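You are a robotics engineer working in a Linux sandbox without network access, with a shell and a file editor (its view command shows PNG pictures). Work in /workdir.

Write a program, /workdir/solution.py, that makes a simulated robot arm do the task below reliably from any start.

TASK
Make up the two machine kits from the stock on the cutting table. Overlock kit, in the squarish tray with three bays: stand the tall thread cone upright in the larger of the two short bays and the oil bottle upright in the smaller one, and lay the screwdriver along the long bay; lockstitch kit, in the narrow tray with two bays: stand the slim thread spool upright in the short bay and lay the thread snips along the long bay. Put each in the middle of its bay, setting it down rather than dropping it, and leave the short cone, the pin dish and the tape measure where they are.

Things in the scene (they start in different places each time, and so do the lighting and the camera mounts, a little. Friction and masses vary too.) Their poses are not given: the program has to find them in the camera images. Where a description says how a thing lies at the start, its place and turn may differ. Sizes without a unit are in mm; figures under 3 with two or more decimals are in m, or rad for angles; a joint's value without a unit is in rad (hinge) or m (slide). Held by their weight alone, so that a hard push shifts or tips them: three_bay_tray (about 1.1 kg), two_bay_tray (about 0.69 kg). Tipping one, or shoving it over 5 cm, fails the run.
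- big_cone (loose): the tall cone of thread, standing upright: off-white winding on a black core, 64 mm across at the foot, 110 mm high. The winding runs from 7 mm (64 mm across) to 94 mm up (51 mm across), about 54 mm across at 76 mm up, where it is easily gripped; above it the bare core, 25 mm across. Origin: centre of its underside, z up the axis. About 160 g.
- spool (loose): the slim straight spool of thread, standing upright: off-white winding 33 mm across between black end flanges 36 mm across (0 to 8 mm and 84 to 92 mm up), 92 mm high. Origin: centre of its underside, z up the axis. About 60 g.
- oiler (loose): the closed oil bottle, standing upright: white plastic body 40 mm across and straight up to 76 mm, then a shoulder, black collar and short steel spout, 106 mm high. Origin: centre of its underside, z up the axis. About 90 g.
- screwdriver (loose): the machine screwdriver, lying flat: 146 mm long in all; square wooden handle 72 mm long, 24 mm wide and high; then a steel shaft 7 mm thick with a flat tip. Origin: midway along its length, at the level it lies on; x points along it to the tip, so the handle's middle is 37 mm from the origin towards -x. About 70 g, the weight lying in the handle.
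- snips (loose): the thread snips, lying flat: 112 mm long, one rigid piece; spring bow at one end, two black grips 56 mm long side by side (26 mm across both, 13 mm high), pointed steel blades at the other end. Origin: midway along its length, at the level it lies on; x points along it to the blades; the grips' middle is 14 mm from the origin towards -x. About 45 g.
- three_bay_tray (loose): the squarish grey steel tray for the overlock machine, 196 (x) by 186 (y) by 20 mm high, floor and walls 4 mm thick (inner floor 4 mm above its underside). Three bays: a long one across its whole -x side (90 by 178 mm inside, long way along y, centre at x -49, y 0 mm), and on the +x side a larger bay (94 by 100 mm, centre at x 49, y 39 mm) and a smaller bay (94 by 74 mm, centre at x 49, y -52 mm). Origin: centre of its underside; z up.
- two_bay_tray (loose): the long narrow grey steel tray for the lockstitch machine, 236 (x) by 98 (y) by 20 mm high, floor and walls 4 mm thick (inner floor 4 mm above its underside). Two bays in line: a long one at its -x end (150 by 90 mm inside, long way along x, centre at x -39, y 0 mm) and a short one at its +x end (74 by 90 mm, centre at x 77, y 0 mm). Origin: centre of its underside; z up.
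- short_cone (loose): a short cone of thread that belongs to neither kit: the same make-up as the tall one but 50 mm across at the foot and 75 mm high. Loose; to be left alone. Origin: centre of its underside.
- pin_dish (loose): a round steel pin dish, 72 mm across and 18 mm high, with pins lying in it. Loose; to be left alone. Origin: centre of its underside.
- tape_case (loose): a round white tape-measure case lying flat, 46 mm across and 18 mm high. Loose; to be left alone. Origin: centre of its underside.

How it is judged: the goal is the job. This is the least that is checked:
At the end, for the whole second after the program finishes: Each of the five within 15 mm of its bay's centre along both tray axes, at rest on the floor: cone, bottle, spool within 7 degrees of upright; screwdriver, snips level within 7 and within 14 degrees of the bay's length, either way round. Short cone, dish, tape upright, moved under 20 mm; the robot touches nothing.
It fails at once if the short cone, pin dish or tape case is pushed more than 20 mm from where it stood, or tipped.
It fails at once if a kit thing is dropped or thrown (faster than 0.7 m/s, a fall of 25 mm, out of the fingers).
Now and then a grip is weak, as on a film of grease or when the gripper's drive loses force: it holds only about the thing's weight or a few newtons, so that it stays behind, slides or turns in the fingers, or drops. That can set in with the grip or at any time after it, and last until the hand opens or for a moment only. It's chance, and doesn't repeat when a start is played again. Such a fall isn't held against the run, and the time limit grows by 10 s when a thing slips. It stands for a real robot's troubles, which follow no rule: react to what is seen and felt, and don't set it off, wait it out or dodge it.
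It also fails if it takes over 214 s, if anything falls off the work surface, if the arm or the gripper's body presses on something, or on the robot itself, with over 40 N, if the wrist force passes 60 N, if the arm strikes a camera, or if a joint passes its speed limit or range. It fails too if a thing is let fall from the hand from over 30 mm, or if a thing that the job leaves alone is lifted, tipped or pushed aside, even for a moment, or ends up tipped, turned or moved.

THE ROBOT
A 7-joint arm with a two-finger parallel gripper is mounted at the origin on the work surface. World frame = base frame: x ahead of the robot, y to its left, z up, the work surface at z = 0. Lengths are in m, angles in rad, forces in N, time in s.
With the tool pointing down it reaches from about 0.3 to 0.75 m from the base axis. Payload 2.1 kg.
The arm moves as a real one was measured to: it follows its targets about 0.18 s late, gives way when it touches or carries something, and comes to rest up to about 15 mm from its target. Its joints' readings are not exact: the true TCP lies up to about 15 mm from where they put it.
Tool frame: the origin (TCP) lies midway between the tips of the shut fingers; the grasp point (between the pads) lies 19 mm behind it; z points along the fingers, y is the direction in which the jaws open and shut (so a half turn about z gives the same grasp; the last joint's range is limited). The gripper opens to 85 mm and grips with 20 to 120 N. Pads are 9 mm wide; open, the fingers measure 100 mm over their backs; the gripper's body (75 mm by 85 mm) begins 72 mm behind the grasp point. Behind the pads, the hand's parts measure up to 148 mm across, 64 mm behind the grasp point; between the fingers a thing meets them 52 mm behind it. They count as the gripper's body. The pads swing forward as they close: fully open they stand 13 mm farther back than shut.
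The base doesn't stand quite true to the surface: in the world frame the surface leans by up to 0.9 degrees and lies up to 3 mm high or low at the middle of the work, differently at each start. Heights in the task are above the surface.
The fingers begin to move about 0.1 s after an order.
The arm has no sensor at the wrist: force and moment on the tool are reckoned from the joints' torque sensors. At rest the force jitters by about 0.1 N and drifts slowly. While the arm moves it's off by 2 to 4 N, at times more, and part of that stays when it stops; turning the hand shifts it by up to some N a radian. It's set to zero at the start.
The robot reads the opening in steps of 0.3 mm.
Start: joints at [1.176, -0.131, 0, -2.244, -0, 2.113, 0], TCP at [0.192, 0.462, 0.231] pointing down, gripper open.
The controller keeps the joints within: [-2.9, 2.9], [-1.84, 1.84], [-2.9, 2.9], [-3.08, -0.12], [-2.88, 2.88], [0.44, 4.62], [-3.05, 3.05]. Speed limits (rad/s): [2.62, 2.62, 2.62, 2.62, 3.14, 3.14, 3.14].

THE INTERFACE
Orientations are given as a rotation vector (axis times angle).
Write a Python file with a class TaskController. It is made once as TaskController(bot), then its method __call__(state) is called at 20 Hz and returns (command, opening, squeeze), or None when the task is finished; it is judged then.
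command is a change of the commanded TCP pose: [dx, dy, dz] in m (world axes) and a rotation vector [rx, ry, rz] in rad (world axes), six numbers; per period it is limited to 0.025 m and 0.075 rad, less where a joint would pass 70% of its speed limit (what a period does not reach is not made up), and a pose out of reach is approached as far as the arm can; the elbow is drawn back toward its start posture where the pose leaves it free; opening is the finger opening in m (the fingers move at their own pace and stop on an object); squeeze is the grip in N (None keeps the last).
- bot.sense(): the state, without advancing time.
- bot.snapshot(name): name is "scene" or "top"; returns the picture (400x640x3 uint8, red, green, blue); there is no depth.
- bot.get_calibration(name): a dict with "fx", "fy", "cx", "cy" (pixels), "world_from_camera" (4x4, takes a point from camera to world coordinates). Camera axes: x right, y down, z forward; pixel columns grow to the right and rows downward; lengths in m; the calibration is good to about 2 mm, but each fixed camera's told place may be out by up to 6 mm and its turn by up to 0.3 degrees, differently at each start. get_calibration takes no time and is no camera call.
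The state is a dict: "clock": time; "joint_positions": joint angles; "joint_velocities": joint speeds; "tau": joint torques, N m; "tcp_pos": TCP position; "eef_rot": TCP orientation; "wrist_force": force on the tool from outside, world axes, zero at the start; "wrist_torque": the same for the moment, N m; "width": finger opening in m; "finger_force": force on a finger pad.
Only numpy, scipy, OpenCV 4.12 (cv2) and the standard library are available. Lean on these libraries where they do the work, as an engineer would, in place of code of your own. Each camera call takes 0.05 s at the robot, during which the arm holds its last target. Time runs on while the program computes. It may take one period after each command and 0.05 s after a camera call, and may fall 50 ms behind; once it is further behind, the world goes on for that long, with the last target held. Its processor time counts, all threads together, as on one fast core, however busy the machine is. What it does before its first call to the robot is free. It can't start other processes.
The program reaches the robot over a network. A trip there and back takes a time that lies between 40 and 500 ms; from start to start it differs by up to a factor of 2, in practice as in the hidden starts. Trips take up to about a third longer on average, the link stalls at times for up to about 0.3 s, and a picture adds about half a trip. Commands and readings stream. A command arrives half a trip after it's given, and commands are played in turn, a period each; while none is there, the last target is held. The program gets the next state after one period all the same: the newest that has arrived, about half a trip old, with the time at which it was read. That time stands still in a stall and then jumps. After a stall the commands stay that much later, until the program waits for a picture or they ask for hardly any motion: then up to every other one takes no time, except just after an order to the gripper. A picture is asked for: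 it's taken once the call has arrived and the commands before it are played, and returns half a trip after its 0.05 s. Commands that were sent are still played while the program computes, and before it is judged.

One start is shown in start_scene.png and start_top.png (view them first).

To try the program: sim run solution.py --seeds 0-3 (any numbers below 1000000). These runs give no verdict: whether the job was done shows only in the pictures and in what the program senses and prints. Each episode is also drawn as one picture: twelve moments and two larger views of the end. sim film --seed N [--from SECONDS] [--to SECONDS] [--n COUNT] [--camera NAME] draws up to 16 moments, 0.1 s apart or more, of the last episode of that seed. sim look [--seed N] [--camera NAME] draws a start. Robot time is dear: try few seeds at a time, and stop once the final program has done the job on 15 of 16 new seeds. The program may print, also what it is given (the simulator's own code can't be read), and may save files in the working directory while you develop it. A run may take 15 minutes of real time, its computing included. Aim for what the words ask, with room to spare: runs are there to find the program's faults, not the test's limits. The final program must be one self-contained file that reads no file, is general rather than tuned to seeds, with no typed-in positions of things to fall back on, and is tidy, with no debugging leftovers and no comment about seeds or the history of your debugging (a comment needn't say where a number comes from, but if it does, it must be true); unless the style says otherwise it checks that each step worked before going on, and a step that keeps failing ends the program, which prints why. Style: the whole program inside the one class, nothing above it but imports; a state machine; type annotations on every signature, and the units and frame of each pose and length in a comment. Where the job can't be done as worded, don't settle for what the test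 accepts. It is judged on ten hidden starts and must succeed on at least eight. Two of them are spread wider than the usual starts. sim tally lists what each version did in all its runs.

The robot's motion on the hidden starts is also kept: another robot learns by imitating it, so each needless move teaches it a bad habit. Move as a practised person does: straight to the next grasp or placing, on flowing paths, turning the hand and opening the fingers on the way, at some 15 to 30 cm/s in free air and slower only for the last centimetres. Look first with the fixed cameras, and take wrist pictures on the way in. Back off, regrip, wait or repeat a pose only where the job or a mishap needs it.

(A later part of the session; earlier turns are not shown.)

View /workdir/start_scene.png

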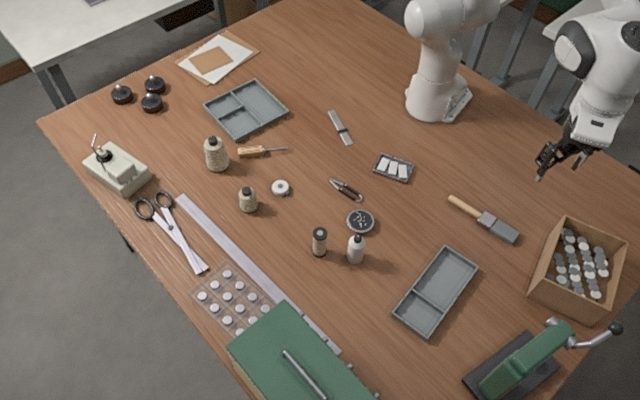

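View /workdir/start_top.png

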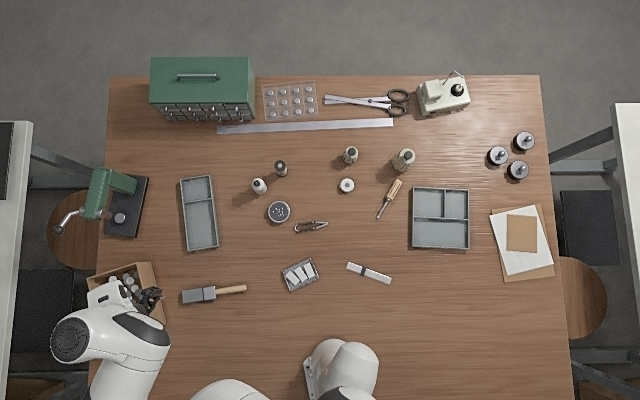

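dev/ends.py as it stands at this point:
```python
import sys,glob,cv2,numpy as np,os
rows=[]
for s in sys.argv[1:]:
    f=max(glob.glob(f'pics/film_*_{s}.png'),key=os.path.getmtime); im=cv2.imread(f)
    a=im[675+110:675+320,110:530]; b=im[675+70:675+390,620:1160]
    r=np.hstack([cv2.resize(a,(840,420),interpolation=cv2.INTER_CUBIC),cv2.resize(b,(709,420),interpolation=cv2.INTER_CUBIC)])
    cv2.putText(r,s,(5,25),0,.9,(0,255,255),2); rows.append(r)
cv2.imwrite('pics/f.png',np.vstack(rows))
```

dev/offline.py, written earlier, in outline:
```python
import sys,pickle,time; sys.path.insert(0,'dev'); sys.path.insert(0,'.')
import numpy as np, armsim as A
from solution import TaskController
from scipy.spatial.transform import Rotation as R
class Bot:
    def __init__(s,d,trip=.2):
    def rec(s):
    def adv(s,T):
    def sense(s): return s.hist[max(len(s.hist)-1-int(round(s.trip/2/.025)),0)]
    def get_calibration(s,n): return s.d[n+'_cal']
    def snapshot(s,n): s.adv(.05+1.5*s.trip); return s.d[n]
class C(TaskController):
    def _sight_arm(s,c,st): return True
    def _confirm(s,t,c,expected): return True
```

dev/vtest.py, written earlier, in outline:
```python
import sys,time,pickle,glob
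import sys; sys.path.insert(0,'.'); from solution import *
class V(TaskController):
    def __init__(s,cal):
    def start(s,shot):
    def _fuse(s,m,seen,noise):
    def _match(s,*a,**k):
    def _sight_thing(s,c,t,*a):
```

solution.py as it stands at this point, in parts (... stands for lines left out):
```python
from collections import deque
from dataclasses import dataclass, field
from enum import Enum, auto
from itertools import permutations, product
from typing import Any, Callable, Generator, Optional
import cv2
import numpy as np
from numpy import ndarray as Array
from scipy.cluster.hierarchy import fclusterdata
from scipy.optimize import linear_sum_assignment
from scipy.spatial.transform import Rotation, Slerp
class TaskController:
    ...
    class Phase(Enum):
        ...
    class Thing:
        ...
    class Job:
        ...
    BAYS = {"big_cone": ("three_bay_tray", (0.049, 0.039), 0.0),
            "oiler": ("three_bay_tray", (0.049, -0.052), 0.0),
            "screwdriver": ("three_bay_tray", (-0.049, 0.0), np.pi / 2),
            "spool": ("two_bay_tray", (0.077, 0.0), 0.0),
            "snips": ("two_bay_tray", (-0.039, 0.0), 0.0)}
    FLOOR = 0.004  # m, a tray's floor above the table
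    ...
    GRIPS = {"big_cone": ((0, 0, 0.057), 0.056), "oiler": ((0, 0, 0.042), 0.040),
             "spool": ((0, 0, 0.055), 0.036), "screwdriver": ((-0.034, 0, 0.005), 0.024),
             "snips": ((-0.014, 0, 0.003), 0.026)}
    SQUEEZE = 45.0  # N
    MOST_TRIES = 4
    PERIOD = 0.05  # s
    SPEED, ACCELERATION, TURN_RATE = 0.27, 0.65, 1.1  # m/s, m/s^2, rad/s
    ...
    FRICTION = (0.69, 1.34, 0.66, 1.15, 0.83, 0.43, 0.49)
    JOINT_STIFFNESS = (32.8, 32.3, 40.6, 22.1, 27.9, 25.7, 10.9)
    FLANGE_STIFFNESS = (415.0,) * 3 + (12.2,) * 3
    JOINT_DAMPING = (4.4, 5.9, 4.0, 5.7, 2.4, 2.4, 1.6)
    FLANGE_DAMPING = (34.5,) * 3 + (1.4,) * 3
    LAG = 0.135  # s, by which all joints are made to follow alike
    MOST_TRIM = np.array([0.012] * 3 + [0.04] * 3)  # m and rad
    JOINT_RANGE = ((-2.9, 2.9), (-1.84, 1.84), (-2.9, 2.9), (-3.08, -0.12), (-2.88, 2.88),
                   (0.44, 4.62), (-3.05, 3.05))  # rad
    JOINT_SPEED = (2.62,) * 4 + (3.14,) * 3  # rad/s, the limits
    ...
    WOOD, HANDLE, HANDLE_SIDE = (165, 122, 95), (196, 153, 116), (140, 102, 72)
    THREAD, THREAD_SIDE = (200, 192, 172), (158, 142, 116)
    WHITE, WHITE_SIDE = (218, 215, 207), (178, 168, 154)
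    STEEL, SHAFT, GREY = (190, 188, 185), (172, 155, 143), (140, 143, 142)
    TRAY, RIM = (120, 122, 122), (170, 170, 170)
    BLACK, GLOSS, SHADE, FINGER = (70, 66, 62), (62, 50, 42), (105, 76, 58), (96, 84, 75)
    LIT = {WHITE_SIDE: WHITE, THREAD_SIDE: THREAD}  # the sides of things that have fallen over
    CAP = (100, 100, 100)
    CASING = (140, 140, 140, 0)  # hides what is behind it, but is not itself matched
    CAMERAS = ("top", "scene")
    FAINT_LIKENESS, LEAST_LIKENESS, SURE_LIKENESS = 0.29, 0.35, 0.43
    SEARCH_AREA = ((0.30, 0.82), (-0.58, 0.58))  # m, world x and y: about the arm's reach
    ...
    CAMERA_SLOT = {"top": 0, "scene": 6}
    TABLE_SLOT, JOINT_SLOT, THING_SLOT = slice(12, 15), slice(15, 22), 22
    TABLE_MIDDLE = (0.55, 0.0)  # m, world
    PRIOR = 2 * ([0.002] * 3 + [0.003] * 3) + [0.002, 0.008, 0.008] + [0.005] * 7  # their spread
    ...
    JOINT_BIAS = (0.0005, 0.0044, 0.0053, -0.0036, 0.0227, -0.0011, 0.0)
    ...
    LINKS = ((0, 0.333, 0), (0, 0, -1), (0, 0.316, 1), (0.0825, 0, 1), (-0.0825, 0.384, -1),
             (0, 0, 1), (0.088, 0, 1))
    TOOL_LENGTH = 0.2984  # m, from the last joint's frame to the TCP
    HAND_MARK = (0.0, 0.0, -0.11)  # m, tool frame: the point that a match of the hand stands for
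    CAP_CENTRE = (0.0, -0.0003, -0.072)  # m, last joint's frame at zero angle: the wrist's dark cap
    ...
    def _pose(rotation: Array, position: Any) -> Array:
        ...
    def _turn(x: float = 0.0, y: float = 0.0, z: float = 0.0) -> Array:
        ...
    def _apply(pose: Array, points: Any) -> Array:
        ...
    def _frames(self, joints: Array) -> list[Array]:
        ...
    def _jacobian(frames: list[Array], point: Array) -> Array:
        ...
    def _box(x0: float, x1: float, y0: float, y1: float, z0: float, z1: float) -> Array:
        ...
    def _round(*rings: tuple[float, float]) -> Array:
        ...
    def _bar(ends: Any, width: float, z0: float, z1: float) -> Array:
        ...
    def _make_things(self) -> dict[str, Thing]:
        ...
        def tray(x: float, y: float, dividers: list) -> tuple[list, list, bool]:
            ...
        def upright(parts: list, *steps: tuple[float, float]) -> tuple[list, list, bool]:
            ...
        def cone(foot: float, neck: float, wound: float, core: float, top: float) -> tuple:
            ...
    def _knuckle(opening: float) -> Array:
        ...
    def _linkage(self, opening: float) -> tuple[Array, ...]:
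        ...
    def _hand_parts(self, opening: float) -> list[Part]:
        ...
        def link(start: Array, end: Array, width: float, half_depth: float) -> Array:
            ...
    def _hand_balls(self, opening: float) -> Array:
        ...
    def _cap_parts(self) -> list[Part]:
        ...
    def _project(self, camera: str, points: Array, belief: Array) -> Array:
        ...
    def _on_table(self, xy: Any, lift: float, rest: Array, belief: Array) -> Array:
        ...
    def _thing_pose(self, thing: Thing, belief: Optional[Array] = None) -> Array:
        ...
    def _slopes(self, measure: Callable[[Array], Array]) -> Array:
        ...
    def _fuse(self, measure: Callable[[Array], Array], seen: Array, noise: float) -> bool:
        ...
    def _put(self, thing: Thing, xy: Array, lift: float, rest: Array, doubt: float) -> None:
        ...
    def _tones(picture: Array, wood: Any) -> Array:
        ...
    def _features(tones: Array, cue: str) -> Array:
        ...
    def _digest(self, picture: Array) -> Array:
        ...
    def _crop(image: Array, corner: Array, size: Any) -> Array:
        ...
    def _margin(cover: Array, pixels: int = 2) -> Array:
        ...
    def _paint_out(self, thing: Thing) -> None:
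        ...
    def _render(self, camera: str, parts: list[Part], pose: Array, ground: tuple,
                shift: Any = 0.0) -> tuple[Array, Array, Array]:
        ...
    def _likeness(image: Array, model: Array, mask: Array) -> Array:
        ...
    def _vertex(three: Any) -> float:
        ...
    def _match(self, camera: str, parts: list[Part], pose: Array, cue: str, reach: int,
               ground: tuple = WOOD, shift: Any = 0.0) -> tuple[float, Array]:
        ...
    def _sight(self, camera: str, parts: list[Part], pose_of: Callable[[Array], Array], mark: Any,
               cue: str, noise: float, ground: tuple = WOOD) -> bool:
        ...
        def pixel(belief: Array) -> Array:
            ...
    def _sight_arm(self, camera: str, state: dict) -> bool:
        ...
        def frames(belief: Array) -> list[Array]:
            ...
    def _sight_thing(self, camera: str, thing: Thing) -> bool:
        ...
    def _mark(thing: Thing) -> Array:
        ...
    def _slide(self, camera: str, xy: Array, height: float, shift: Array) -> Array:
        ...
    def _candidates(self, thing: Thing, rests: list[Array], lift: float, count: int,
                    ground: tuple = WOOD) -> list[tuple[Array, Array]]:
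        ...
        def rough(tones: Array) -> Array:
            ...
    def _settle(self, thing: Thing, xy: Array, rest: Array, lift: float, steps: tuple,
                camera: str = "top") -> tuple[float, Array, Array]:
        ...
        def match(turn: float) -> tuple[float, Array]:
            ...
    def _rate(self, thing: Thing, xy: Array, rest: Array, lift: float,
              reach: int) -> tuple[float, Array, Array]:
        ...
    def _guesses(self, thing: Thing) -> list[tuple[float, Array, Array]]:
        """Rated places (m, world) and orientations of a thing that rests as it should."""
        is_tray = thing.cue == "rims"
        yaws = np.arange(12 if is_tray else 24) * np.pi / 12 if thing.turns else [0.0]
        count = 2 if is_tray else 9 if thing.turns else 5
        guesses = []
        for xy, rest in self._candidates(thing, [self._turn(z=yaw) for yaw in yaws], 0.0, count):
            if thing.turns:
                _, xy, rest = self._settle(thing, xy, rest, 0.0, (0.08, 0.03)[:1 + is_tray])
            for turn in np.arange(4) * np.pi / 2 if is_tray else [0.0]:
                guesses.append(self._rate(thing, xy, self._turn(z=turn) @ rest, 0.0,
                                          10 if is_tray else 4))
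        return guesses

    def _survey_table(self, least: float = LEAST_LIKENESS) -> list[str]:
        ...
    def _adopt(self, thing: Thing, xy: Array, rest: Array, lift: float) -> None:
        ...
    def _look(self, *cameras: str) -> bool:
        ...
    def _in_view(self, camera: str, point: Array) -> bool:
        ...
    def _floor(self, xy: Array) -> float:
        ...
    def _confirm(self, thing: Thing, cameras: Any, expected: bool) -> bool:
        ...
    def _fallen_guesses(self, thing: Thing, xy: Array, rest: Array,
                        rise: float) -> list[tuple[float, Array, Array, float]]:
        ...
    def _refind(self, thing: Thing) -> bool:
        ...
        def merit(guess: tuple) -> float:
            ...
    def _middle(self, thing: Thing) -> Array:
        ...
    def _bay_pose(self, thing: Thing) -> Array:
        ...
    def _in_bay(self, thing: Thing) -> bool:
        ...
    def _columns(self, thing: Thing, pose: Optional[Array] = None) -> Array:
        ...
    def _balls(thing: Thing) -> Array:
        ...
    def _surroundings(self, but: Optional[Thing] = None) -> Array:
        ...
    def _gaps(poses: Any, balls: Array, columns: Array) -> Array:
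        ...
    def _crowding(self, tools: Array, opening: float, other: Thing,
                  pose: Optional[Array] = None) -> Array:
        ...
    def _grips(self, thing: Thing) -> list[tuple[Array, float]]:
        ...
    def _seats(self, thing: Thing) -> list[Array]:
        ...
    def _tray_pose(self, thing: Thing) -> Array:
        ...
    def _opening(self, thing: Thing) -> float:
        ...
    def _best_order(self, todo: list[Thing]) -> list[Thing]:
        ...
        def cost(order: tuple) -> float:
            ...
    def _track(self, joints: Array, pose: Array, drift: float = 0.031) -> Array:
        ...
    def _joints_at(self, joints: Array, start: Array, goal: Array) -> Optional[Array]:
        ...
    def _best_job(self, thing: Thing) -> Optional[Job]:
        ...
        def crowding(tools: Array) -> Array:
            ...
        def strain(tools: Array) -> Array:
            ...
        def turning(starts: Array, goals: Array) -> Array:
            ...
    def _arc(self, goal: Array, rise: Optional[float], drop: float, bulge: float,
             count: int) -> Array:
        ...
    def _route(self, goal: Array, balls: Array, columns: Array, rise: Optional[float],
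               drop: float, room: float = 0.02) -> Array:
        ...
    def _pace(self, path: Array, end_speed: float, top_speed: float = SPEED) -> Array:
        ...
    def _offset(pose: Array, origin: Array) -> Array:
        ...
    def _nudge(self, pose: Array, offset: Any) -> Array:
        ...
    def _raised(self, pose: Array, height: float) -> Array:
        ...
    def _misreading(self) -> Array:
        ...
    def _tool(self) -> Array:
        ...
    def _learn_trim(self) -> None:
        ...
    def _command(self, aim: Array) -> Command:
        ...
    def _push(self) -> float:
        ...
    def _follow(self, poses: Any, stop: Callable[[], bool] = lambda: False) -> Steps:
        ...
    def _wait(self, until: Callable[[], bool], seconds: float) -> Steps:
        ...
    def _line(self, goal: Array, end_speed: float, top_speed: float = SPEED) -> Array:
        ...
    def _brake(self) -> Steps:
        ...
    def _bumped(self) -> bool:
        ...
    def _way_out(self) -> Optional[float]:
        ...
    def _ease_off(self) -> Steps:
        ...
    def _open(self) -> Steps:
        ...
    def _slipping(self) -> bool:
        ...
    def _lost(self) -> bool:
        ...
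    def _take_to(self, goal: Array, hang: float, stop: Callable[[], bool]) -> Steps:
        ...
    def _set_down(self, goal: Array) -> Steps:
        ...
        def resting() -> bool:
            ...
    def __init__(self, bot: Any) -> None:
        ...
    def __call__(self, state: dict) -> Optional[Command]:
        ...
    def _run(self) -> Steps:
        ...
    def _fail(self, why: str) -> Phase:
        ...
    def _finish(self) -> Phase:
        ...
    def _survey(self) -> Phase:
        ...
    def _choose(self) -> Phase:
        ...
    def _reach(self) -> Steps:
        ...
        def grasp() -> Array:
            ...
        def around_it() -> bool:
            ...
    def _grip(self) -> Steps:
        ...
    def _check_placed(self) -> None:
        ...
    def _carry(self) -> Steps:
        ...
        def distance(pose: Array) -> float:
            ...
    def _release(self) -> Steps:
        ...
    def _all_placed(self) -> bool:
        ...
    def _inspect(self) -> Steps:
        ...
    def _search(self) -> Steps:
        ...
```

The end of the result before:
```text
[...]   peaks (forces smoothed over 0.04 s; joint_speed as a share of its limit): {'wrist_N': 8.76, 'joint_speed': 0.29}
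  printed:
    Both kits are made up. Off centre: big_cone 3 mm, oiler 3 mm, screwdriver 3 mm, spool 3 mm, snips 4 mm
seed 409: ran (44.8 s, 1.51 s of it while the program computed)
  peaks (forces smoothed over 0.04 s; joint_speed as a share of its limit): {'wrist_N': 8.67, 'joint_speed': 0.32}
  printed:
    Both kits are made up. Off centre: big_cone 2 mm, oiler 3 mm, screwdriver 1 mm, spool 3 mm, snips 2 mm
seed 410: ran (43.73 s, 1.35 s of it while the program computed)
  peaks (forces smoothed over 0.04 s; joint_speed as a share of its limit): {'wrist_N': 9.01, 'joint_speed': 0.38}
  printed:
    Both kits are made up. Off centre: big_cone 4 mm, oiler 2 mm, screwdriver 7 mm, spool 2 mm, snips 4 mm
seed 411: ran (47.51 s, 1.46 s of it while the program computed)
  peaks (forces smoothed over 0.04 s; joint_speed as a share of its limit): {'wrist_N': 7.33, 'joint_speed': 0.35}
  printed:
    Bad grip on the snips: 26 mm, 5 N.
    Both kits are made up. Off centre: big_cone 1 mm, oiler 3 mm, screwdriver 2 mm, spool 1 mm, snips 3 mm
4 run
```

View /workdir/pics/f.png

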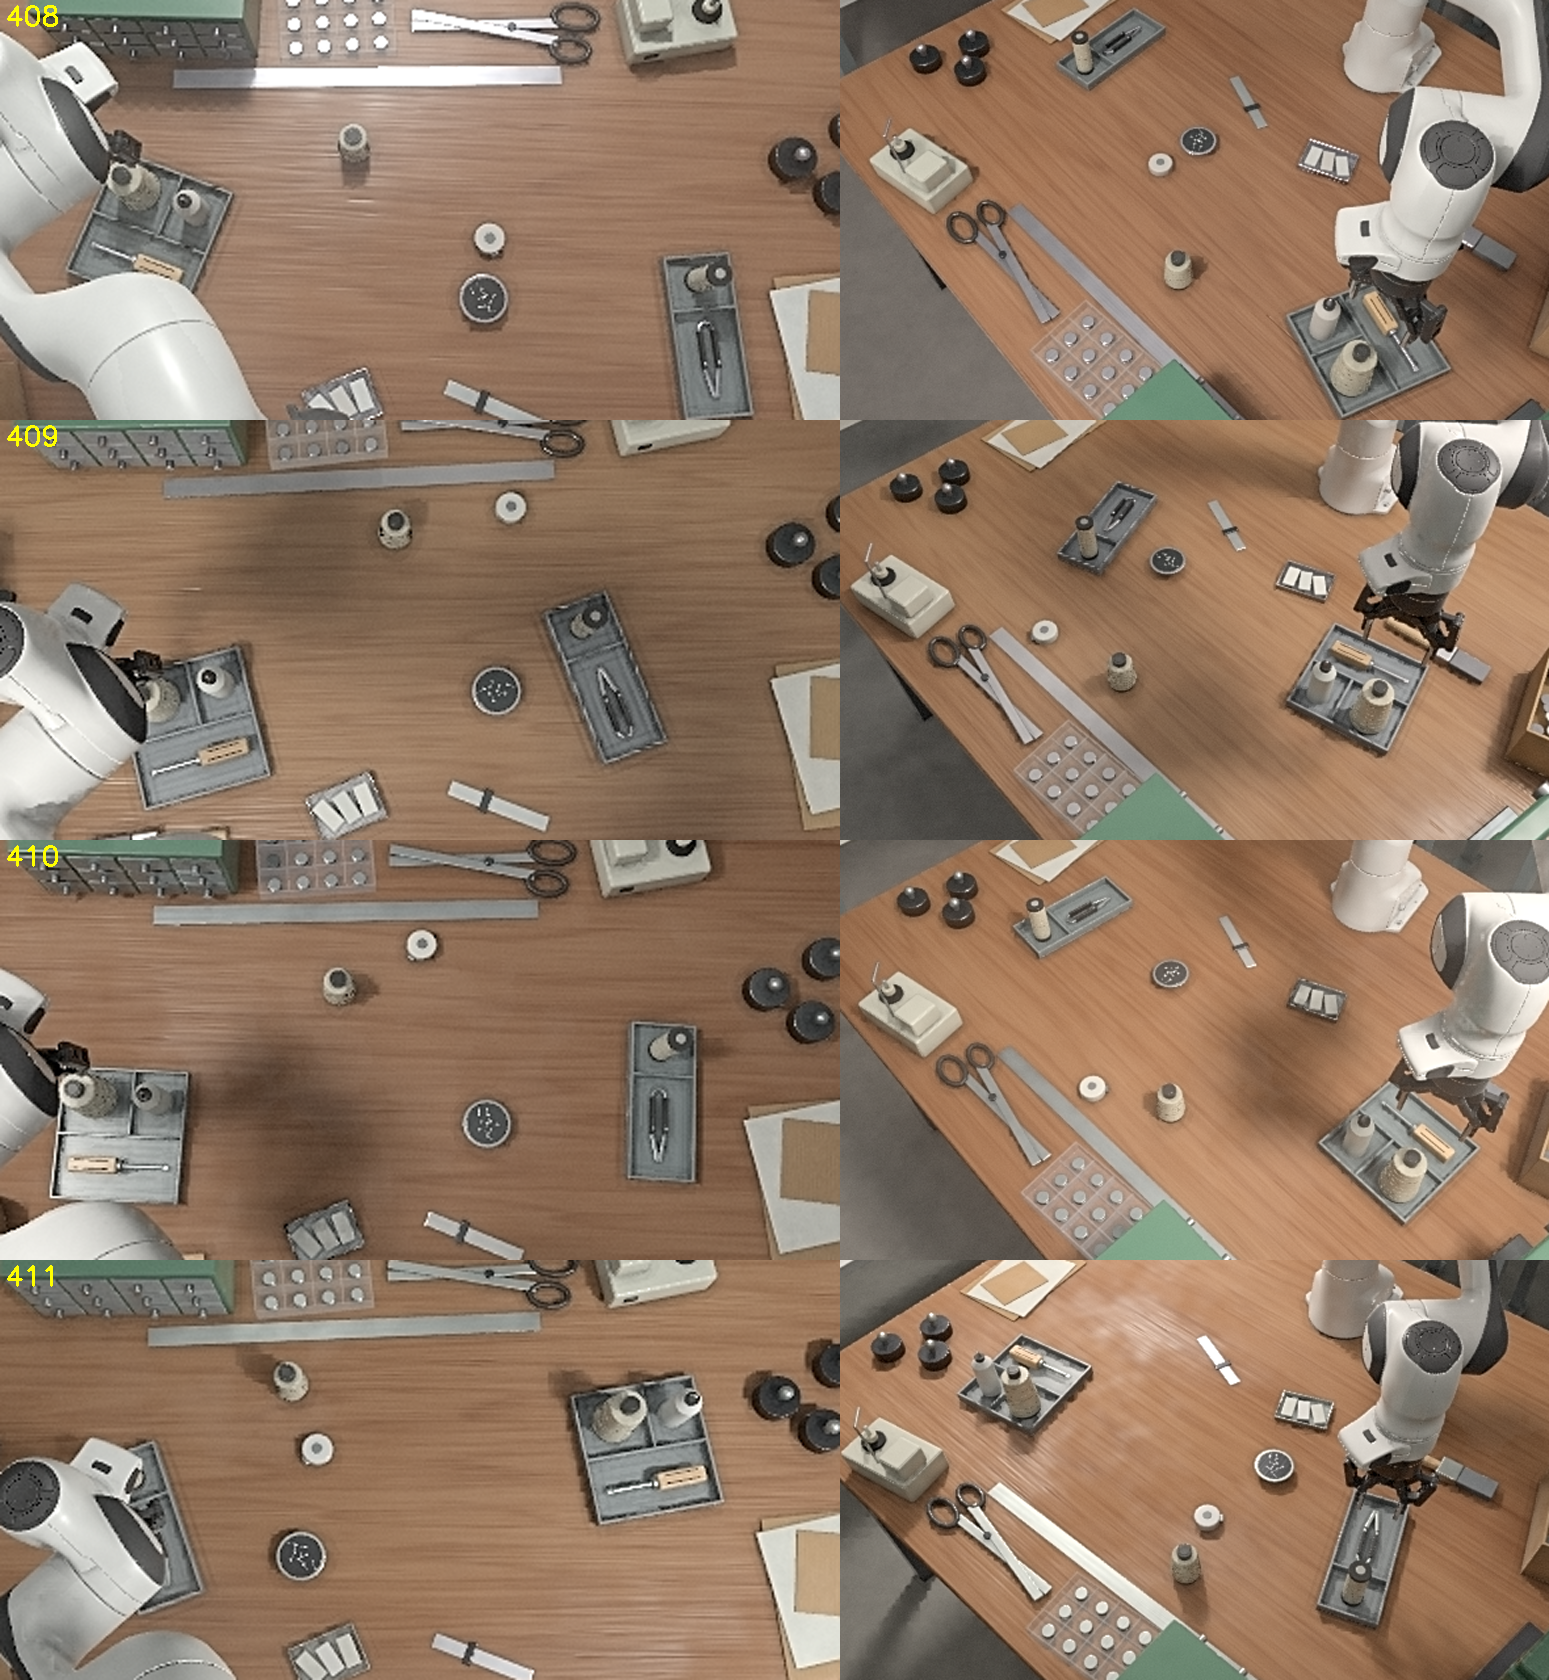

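```bash
cd /workdir && sim run solution.py --seeds 412-415 | grep -v drawn && python3 dev/ends.py 412 413 414 415; md5sum solution.py; sim tally | tail -14; wc -l solution.py
```

View /workdir/pics/f.png

```text
seed 412: ran (13.66 s, 1.37 s of it while the program computed)
  peaks (forces smoothed over 0.04 s; joint_speed as a share of its limit): {'wrist_N': 6.52, 'joint_speed': 0.2}
  printed:
    Giving up: the screwdriver is out of reach.
seed 413: ran (43.01 s, 1.32 s of it while the program computed)
  peaks (forces smoothed over 0.04 s; joint_speed as a share of its limit): {'wrist_N': 9.49, 'joint_speed': 0.5}
  printed:
    Both kits are made up. Off centre: big_cone 3 mm, oiler 3 mm, screwdriver 2 mm, spool 4 mm, snips 3 mm
seed 414: ran (49.78 s, 1.32 s of it while the program computed)
  peaks (forces smoothed over 0.04 s; joint_speed as a share of its limit): {'wrist_N': 11.4, 'joint_speed': 0.3}
  printed:
    Bad grip on the big_cone: 54 mm, 17 N.
    Bad grip on the screwdriver: 24 mm, 9 N.
    Both kits are made up. Off centre: big_cone 3 mm, oiler 3 mm, screwdriver 2 mm, spool 3 mm, snips 3 mm
seed 415: ran (41.45 s, 1.45 s of it while the program computed)
  peaks (forces smoothed over 0.04 s; joint_speed as a share of its limit): {'wrist_N': 6.75, 'joint_speed': 0.46}
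  printed:
    Both kits are made up. Off centre: big_cone 2 mm, oiler 2 mm, screwdriver 1 mm, spool 3 mm, snips 4 mm
4 run
5f51f19009d49a35097c1d2503983e0c  solution.py
versions 1-2: 4 runs
version 3, dev/probe.py: 24 runs, on seeds 0-23; peak wrist force 0 N, highest fall 0 mm, largest shift of a thing to be left alone 0 mm
version 4, dev/probe3.py: 1 runs, on seeds 0; peak wrist force 1 N, highest fall 0 mm, largest shift of a thing to be left alone 0 mm
version 5, dev/logged.py: 2 runs, on seeds 0-1; peak wrist force 15 N, highest fall 0 mm, largest shift of a thing to be left alone 0 mm
version 6, dev/logged.py: 8 runs, on seeds 2-3,11,14,100-103; peak wrist force 15 N, highest fall 0 mm, largest shift of a thing to be left alone 0 mm
version 7, dev/inject.py: 8 runs, on seeds 4-7; peak wrist force 21 N, highest fall 115 mm, largest shift of a thing to be left alone 17 mm
version 8, dev/logged.py: 4 runs, on seeds 102,104-106; peak wrist force 10 N, highest fall 0 mm, largest shift of a thing to be left alone 0 mm
version 9, solution.py: 4 runs, on seeds 200-203; peak wrist force 9 N, highest fall 0 mm, largest shift of a thing to be left alone 0 mm
version 10, solution.py: 8 runs, on seeds 300-307; peak wrist force 9 N, highest fall 0 mm, largest shift of a thing to be left alone 0 mm
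version 11, dev/logged.py: 1 runs, on seeds 305; peak wrist force 9 N, highest fall 0 mm, largest shift of a thing to be left alone 0 mm
version 12, dev/stop.py: 1 runs, on seeds 305; peak wrist force 9 N, highest fall 0 mm, largest shift of a thing to be left alone 0 mm
version 13, solution.py: 1 runs, on seeds 305; peak wrist force 10 N, highest fall 0 mm, largest shift of a thing to be left alone 0 mm
version 14, solution.py as it stands: 16 runs, on seeds 400-415; peak wrist force 11 N, highest fall 0 mm, largest shift of a thing to be left alone 0 mm
1358 solution.py
```

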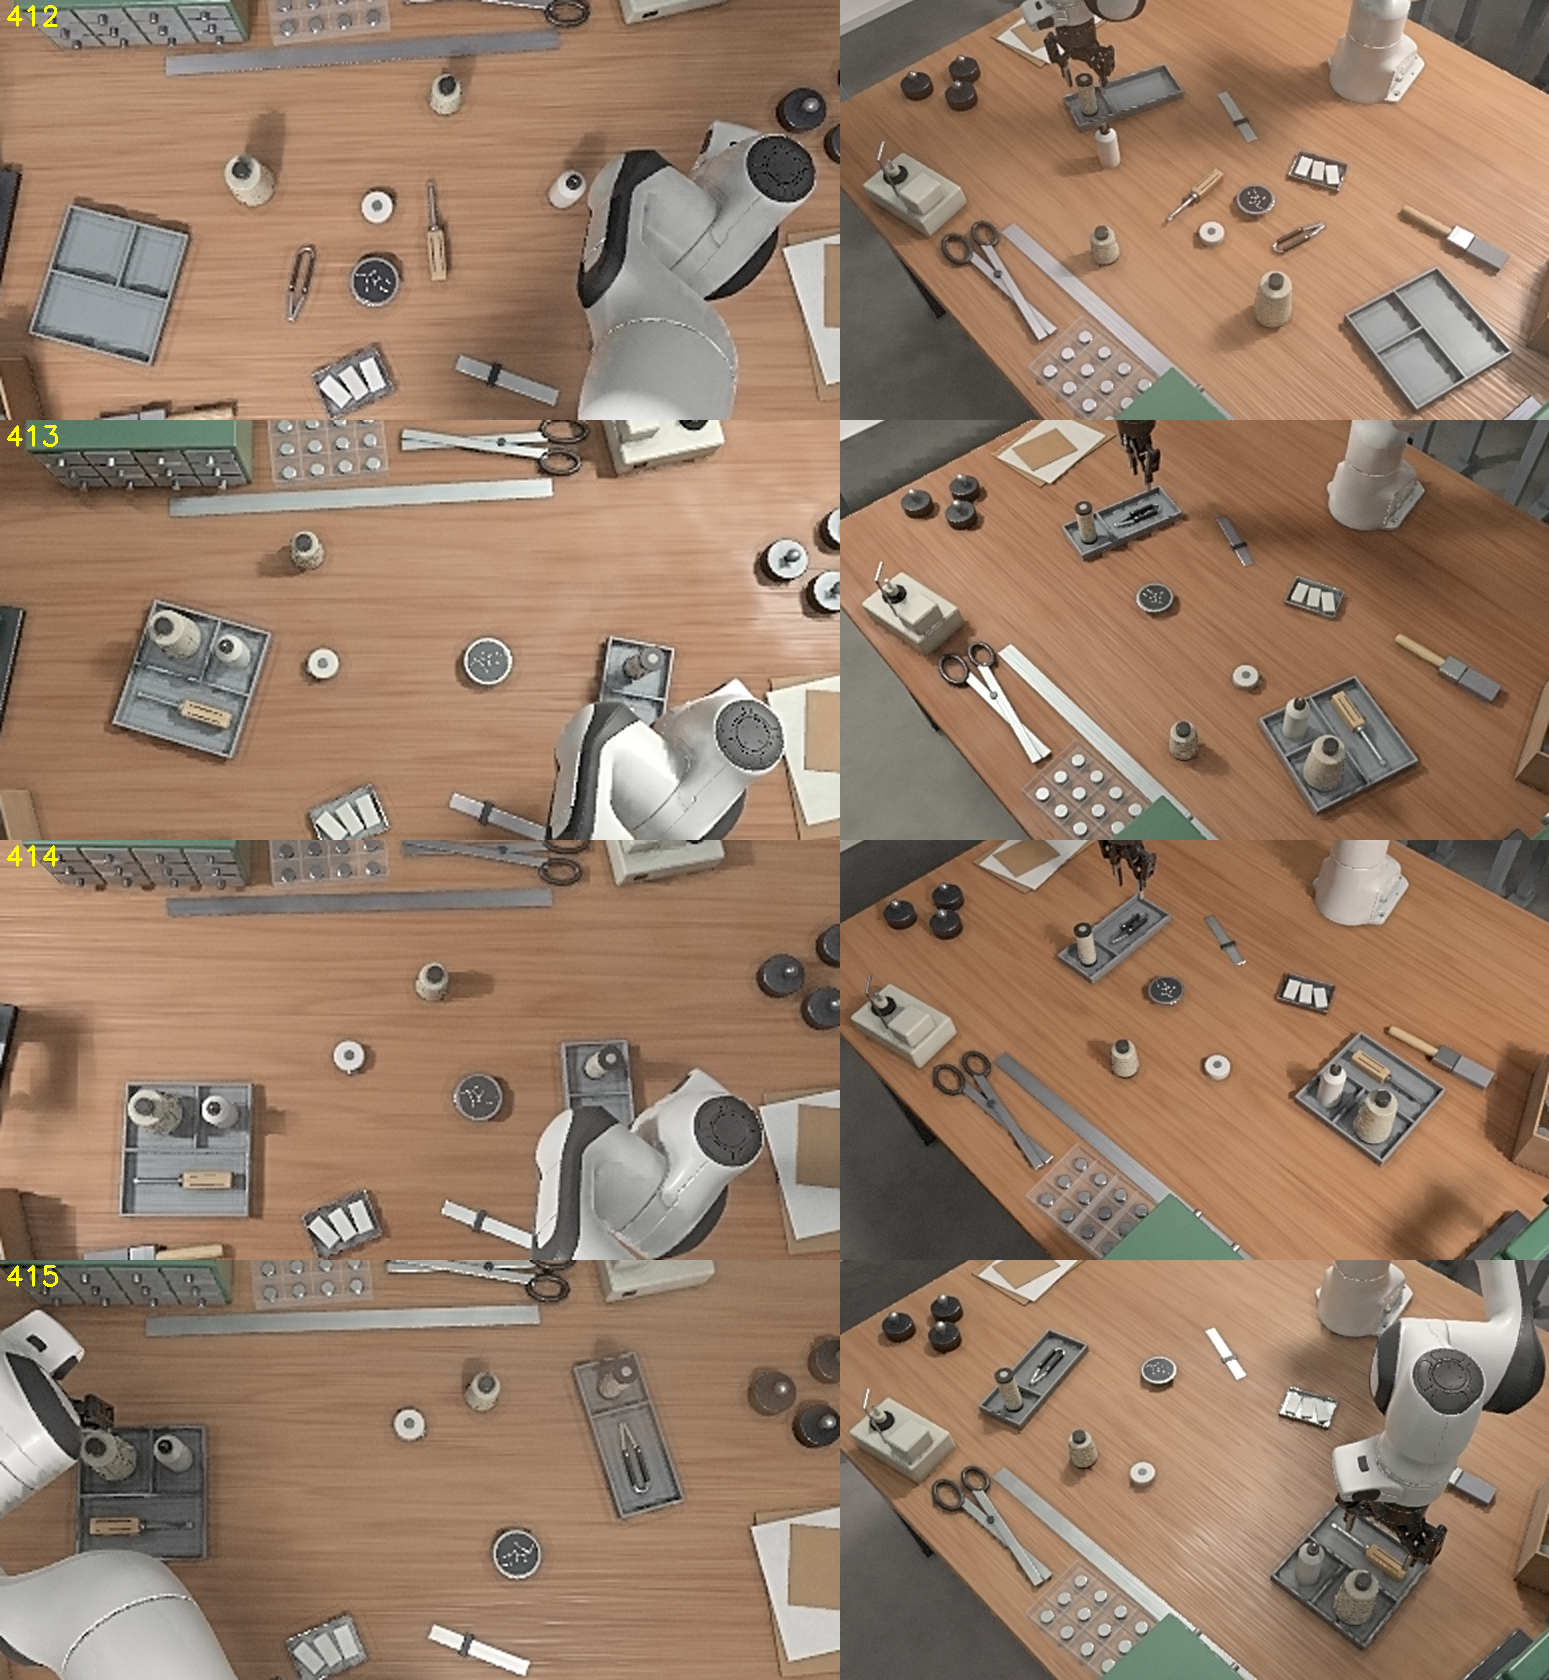

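```bash
cd /workdir && export OPENBLAS_NUM_THREADS=1 && cp solution.py dev/sol_v14.py && cat dev/probe.py; ls data | head -50
```

```text
import numpy as np, pickle
class TaskController:
    def __init__(self, bot):
        d={}
        for n in ("scene","top"):
            d[n]=bot.snapshot(n); d[n+"_cal"]=bot.get_calibration(n)
        d["state"]=bot.sense()
        k=int(abs(d["top_cal"]["world_from_camera"][0,3])*1e8)%1000000
        print("id",k,d["state"]["clock"])
        pickle.dump(d,open("data/p_%d.pkl"%k,"wb"))
    def __call__(self,s):
        return None
close.pkl
fit.pk
m_3627169.pkl
m_3627753.pkl
obs.pk
oil.pk
plant.npy
plant2.npy
probe.txt
r_122981.pkl
r_19727.pkl
r_203444.pkl
r_209277.pkl
r_328042.pkl
r_364808.pkl
r_408524.pkl
r_525314.pkl
r_525605.pkl
r_577653.pkl
r_59871.pkl
r_610055.pkl
r_63992.pkl
r_741501.pkl
r_761176.pkl
r_773286.pkl
r_950039.pkl
r_962983.pkl
res.pkl
s_000.pkl
s_001.pkl
s_002.pkl
s_003.pkl
s_004.pkl
s_005.pkl
s_006.pkl
s_007.pkl
s_008.pkl
s_009.pkl
s_010.pkl
s_011.pkl
s_012.pkl
s_013.pkl
s_014.pkl
s_015.pkl
s_016.pkl
s_017.pkl
s_018.pkl
s_019.pkl
s_020.pkl
s_021.pkl
```

```bash
cd /workdir && export OPENBLAS_NUM_THREADS=1 && sim run dev/probe.py --seeds 412 | grep id; mv data/p_*.pkl data/s_412.pkl; cat > dev/t39.py <<'E'
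import sys; sys.path.insert(0,'dev')
import offline as O, numpy as np
np.set_printoptions(precision=2)
base=O.C._joints_at
def ja(s,q,a,b):
    r=base(s,q,a,b)
    if r is None:
        move=s._offset(b,a); j=q
        for share in np.minimum(np.arange(1,33)/20,1): j=s._track(j,s._nudge(a,share*move),.06)
        print('fail',a[:3,3],b[:3,3],'turn',np.round(move[3:],2).tolist(),np.round(j,2).tolist(),'missed %.4f'%np.linalg.norm(s._frames(j)[7][:3,3]-b[:3,3]))
    return r
O.C._joints_at=ja; O.run(412)
E
python3 dev/t39.py | awk 'NR<14||NR%12==0' | cut -c1-220
```

```text
    id 560531 0.6333
Both kits are made up. Off centre: big_cone 0 mm, oiler 0 mm, screwdriver 0 mm, spool 0 mm, snips 0 mm
412 DONE 45.9s cpu 0.04 qd 1.57 (0.0066, 'oiler', 'REACH') spo 5.5s [-0.27 -0.99  2.35] 0.3 | scr 14.6s [-1.27  0.86  1.88] 0.6 | sni 24.0s [-0.89  0.18  1.78] 0.1 | oil 31.2s [-0.88 -1.83  2.63] 0.3 | big 39.3s [ 0.06 -
```

```bash
cd /workdir && export OPENBLAS_NUM_THREADS=1 && cat > dev/t39.py <<'E'
import sys; sys.path.insert(0,'dev')
import offline as O, numpy as np
bj=O.C._best_job
def best(s,t):
    if t.name=='screwdriver':
        print('joints',np.round(s.joints,2).tolist(),'thing',np.round(s._thing_pose(t)[:2],3).tolist(),'tray',np.round(s._tray_pose(t)[:2],3).tolist())
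        G=s._grips(t)
        def walk(j,a,b):
            move=s._offset(b,a); js=[]
            for share in np.minimum(np.arange(1,33)/20,1): j=s._track(j,s._nudge(a,share*move),.06); js.append(j)
            print('  turn',np.round(move[3:],2).tolist(),np.round(j,2).tolist(),'missed %.4f'%np.linalg.norm(s._frames(j)[7][:3,3]-b[:3,3])); return j
        for g in(G[0][0],G[25][0]):
            P=s._thing_pose(t)@g; print('pick'); j=walk(s.joints,s.aim,P)
            for S in s._seats(t): walk(j,P,s._tray_pose(t)@S@g)
    return bj(s,t)
O.C._best_job=best; O.run(412)
E
python3 dev/t39.py | cut -c1-220
```

```text
joints [-0.49, 0.39, -0.15, -2.07, 0.07, 2.45, -1.15] thing [[-0.033, 0.999, 0.002, 0.842], [-0.999, -0.033, -0.007, -0.057]] tray [[0.962, 0.274, 0.002, 0.417], [-0.274, 0.962, -0.007, 0.454]]
pick
  turn [-0.0, 0.01, -2.06] [-0.03, 1.65, -0.04, 0.08, 0.04, 1.58, 1.58] missed 0.0630
  turn [0.01, -0.02, 2.9] [0.58, 2.27, -0.43, 1.23, 0.37, 1.12, -0.26] missed 0.0001
  turn [-0.0, 0.0, -0.24] [0.88, 2.17, -0.07, 0.99, 0.07, 1.18, 2.79] missed 0.0001
pick
  turn [0.0, -0.01, 1.08] [-0.06, 0.62, 0.03, -1.82, -0.02, 2.44, -1.55] missed 0.1935
  turn [0.01, -0.02, 2.9] [0.54, 0.43, 0.33, -2.17, -0.24, 2.57, -3.39] missed 0.0000
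  turn [-0.0, 0.0, -0.24] [0.88, 0.55, 0.05, -1.92, -0.03, 2.47, -0.35] missed 0.0000
Both kits are made up. Off centre: big_cone 0 mm, oiler 0 mm, screwdriver 0 mm, spool 0 mm, snips 0 mm
412 DONE 45.9s cpu 0.05 qd 1.57 (0.0066, 'oiler', 'REACH') spo 5.5s [-0.3 -1.   2.4] 0.3 | scr 14.6s [-1.3  0.9  1.9] 0.6 | sni 24.0s [-0.9  0.2  1.8] 0.1 | oil 31.2s [-0.9 -1.8  2.6] 0.3 | big 39.3s [ 0.1 -0.3  2.8] 0.2
```

```bash
cd /workdir && export OPENBLAS_NUM_THREADS=1 && cat > dev/t40.py <<'E'
import sys; sys.path.insert(0,'dev')
from vtest import *
d=pickle.load(open('data/s_412.pkl','rb')); v=V({n:d[n+'_cal'] for n in('top','scene')}); v.pictures={n:v._digest(d[n]) for n in v.CAMERAS}; v._survey_table()
t=v.things['screwdriver']
for sc,xy,r in v._guesses(t): print('%.2f'%sc,xy*1000,'%.0f'%np.degrees(np.arctan2(r[1,0],r[0,0])),['%.2f'%v._match(c,t.parts,v._on_table(xy,0,r,v.belief),'all',4)[0] for c in v.CAMERAS])
print([np.round(xy*1000).astype(int).tolist() for xy,r in v._candidates(t,[v._turn(z=y) for y in np.arange(24)*np.pi/12],0,30)])
row=[]
for c in v.CAMERAS:
    u=v._project(c,np.array([.53,-.07,0]),v.belief)
    row.append(v._crop(cv2.resize(d[c][...,::-1],None,fx=5,fy=5,interpolation=cv2.INTER_CUBIC),np.round(u*5-220),(440,440)))
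    row.append(v._crop(cv2.resize(np.clip(128+127*v.pictures[c],0,255).astype('u1'),None,fx=5,fy=5),np.round(u*5-220),(440,440)))
cv2.imwrite('pics/f.png',np.hstack(row))
E
python3 dev/t40.py
```

View /workdir/pics/f.png

```text
0.46 [482.99 -19.91] 7 ['0.44', '0.49']
0.38 [409.58 -24.79] -176 ['0.35', '0.41']
0.42 [ 764.37 -137.67] 89 ['0.55', '0.24']
0.40 [749.42 380.43] -91 ['0.47', '0.29']
0.26 [794.49  48.3 ] 91 ['0.40', '0.05']
0.42 [ 763.81 -136.32] 90 ['0.54', '0.23']
0.47 [841.98 -57.49] -92 ['0.56', '0.33']
0.30 [791.01 110.18] 97 ['0.44', '0.08']
0.42 [759.24 -45.87] 89 ['0.55', '0.23']
[[476, -20], [405, -24], [766, -194], [751, 375], [802, 51], [768, -141], [841, -44], [797, 98], [763, -81], [749, 320], [759, 12], [627, 140], [829, -163], [438, -522], [754, 72], [756, 125], [839, -97], [709, -33], [548, -254], [821, -209], [771, -240], [751, 179], [518, -175], [576, -217], [424, -583], [794, 206], [753, 233], [843, 10], [828, 165], [420, 39]]
```

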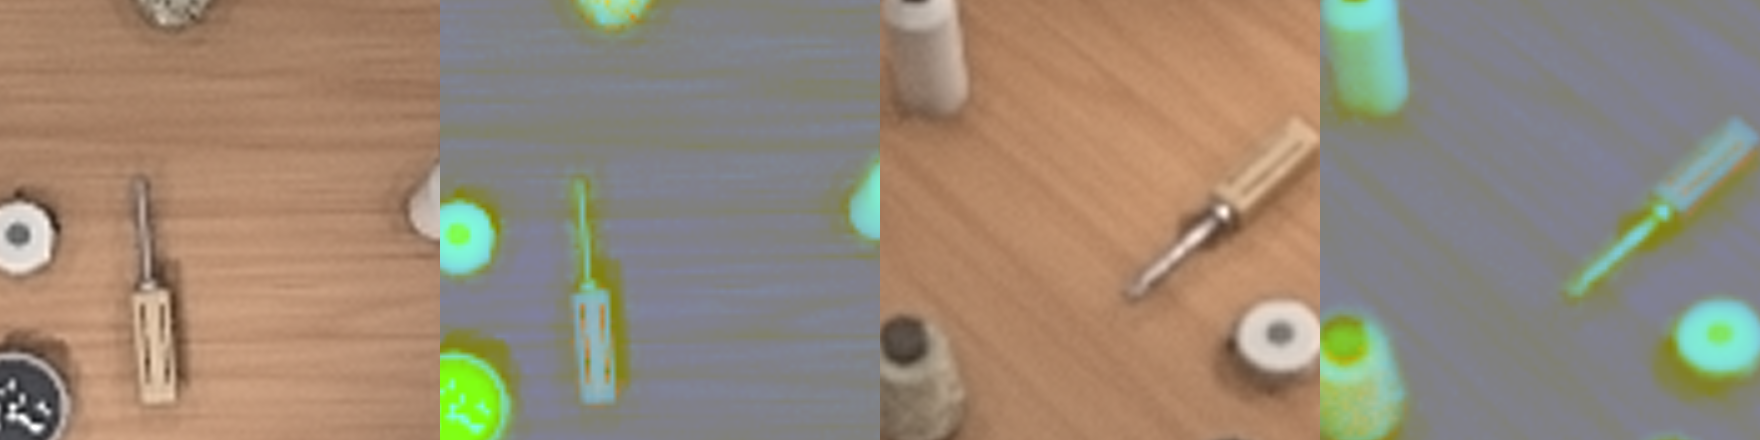

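```bash
cd /workdir && export OPENBLAS_NUM_THREADS=1 && cat > dev/t41.py <<'E'
import sys; sys.path.insert(0,'dev')
from vtest import *
from multiprocessing import Pool
def one(f):
    d=pickle.load(open(f,'rb'))
    cal,s=(d['cal'],d['shots'][0]) if 'shots' in d else ({n:d[n+'_cal'] for n in('top','scene')},d)
    v=V(cal); v.pictures={n:v._digest(s[n]) for n in v.CAMERAS}; G={}; g0=v._guesses
    v._guesses=lambda t:G.setdefault(t.name,g0(t)); t0=time.process_time(); v._survey_table(); t0=time.process_time()-t0; out={}
    P={n:v._thing_pose(t) for n,t in v.things.items()}
    for n,g in G.items():
        def same(x): return np.linalg.norm(x[1]-P[n][:2,3])<.02 and x[2][:,0]@P[n][:3,0]>.8
        def taken(x): return any(np.linalg.norm(x[1]-P[m][:2,3])<.02 for m,t in v.things.items() if m!=n and (t.cue,t.turns)==(v.things[n].cue,v.things[n].turns))
        a=max(x[0] for x in g if same(x)); b=max([x[0] for x in g if not same(x) and not taken(x)]+[0]); out[n]=(a,a-b,np.hypot(*P[n][:2,3]),*P[n][:2,3])
    return f,out,t0
R=Pool(4).map(one,sorted(glob.glob('data/[sr]_*.pkl')))
for n in R[0][1]:
    a=np.array([r[1][n] for r in R]); i=np.argsort(a[:,1])[:3]
    print('%-15s'%n,'score min %.2f med %.2f'%(a[:,0].min(),np.median(a[:,0])),'margins',a[i,1],[R[k][0][5:-4] for k in i],'r max %.2f'%a[:,2].max())
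print('cpu',np.mean([r[2] for r in R]),len(R)); pickle.dump({r[0]:r[1] for r in R},open(sys.argv[1],'wb'))
E
python3 dev/t41.py data/m0.pk; cat > dev/p19.py <<'E'
s=open('solution.py').read()
def rep(a,b,n=1):
    global s
    assert s.count(a)==n,(s.count(a),a); s=s.replace(a,b)
rep("0.0, (0.08, 0.03)[:1 + is_tray])","0.0, (0.08, 0.03))")
rep('''                guesses.append(self._rate(thing, xy, self._turn(z=turn) @ rest, 0.0,
                                          10 if is_tray else 4))
''','''                score, *place = self._rate(thing, xy, self._turn(z=turn) @ rest, 0.0,
                                           10 if is_tray else 4)
                if thing.name in self.BAYS:  # a look-alike beyond the arm's reach is not stock
                    score -= 3 * max(np.hypot(*xy) - 0.74, 0)
                guesses.append((score, *place))
''')
open('solution.py','w').write(s)
E
python3 dev/p19.py; python3 dev/t41.py data/m1.pk; python3 - <<'E'
import pickle,numpy as np
a,b=[pickle.load(open(f'/workdir/data/m{i}.pk','rb')) for i in(0,1)]
print(sorted([(round(float(np.hypot(a[f][n][3]-b[f][n][3],a[f][n][4]-b[f][n][4]))*1000,1),f,n) for f in a for n in a[f]])[-4:])
E
```

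```text
three_bay_tray  score min 0.85 med 0.90 margins [0.02 0.02 0.02] ['s_001', 'r_328042', 'r_19727'] r max 0.71
two_bay_tray    score min 0.84 med 0.90 margins [0.02 0.02 0.02] ['r_525605', 's_412', 's_013'] r max 0.72
big_cone        score min 0.67 med 0.80 margins [0.25 0.3  0.31] ['s_019', 's_022', 'r_741501'] r max 0.70
short_cone      score min 0.62 med 0.77 margins [0.26 0.28 0.29] ['r_525314', 's_019', 'r_741501'] r max 0.73
spool           score min 0.62 med 0.77 margins [0.2  0.27 0.28] ['s_016', 'r_525314', 'r_203444'] r max 0.71
oiler           score min 0.65 med 0.79 margins [0.25 0.27 0.28] ['s_019', 'r_525314', 's_023'] r max 0.72
pin_dish        score min 0.70 med 0.77 margins [0.13 0.13 0.15] ['r_364808', 's_003', 'r_761176'] r max 0.53
tape_case       score min 0.76 med 0.84 margins [0.15 0.17 0.18] ['r_63992', 'r_525314', 'r_761176'] r max 0.76
screwdriver     score min 0.47 med 0.64 margins [0.01 0.09 0.09] ['s_412', 'r_525314', 's_021'] r max 0.84
snips           score min 0.58 med 0.66 margins [0.23 0.24 0.28] ['s_412', 's_023', 's_000'] r max 0.60
cpu 0.920882339511628 43
three_bay_tray  score min 0.85 med 0.90 margins [0.02 0.02 0.02] ['s_001', 'r_328042', 'r_19727'] r max 0.71
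two_bay_tray    score min 0.84 med 0.90 margins [0.02 0.02 0.02] ['r_525605', 's_412', 's_013'] r max 0.72
big_cone        score min 0.67 med 0.80 margins [0.25 0.31 0.32] ['s_019', 'r_741501', 'r_63992'] r max 0.70
short_cone      score min 0.62 med 0.77 margins [0.26 0.28 0.29] ['r_525314', 's_019', 'r_741501'] r max 0.73
spool           score min 0.62 med 0.77 margins [0.35 0.37 0.4 ] ['r_203444', 's_015', 's_012'] r max 0.71
oiler           score min 0.65 med 0.79 margins [0.25 0.27 0.28] ['s_019', 'r_525314', 's_023'] r max 0.72
pin_dish        score min 0.70 med 0.77 margins [0.13 0.13 0.15] ['r_364808', 's_003', 'r_761176'] r max 0.53
tape_case       score min 0.76 med 0.84 margins [0.15 0.17 0.18] ['r_63992', 'r_525314', 'r_761176'] r max 0.76
screwdriver     score min 0.50 med 0.65 margins [0.13 0.14 0.16] ['s_021', 's_013', 's_007'] r max 0.60
snips           score min 0.58 med 0.68 margins [0.26 0.28 0.29] ['s_412', 's_023', 'r_122981'] r max 0.60
cpu 1.0731357515348836 43
[(0.4, 'data/r_950039.pkl', 'snips'), (0.4, 'data/s_005.pkl', 'snips'), (0.4, 'data/s_011.pkl', 'screwdriver'), (360.0, 'data/s_412.pkl', 'screwdriver')]
```

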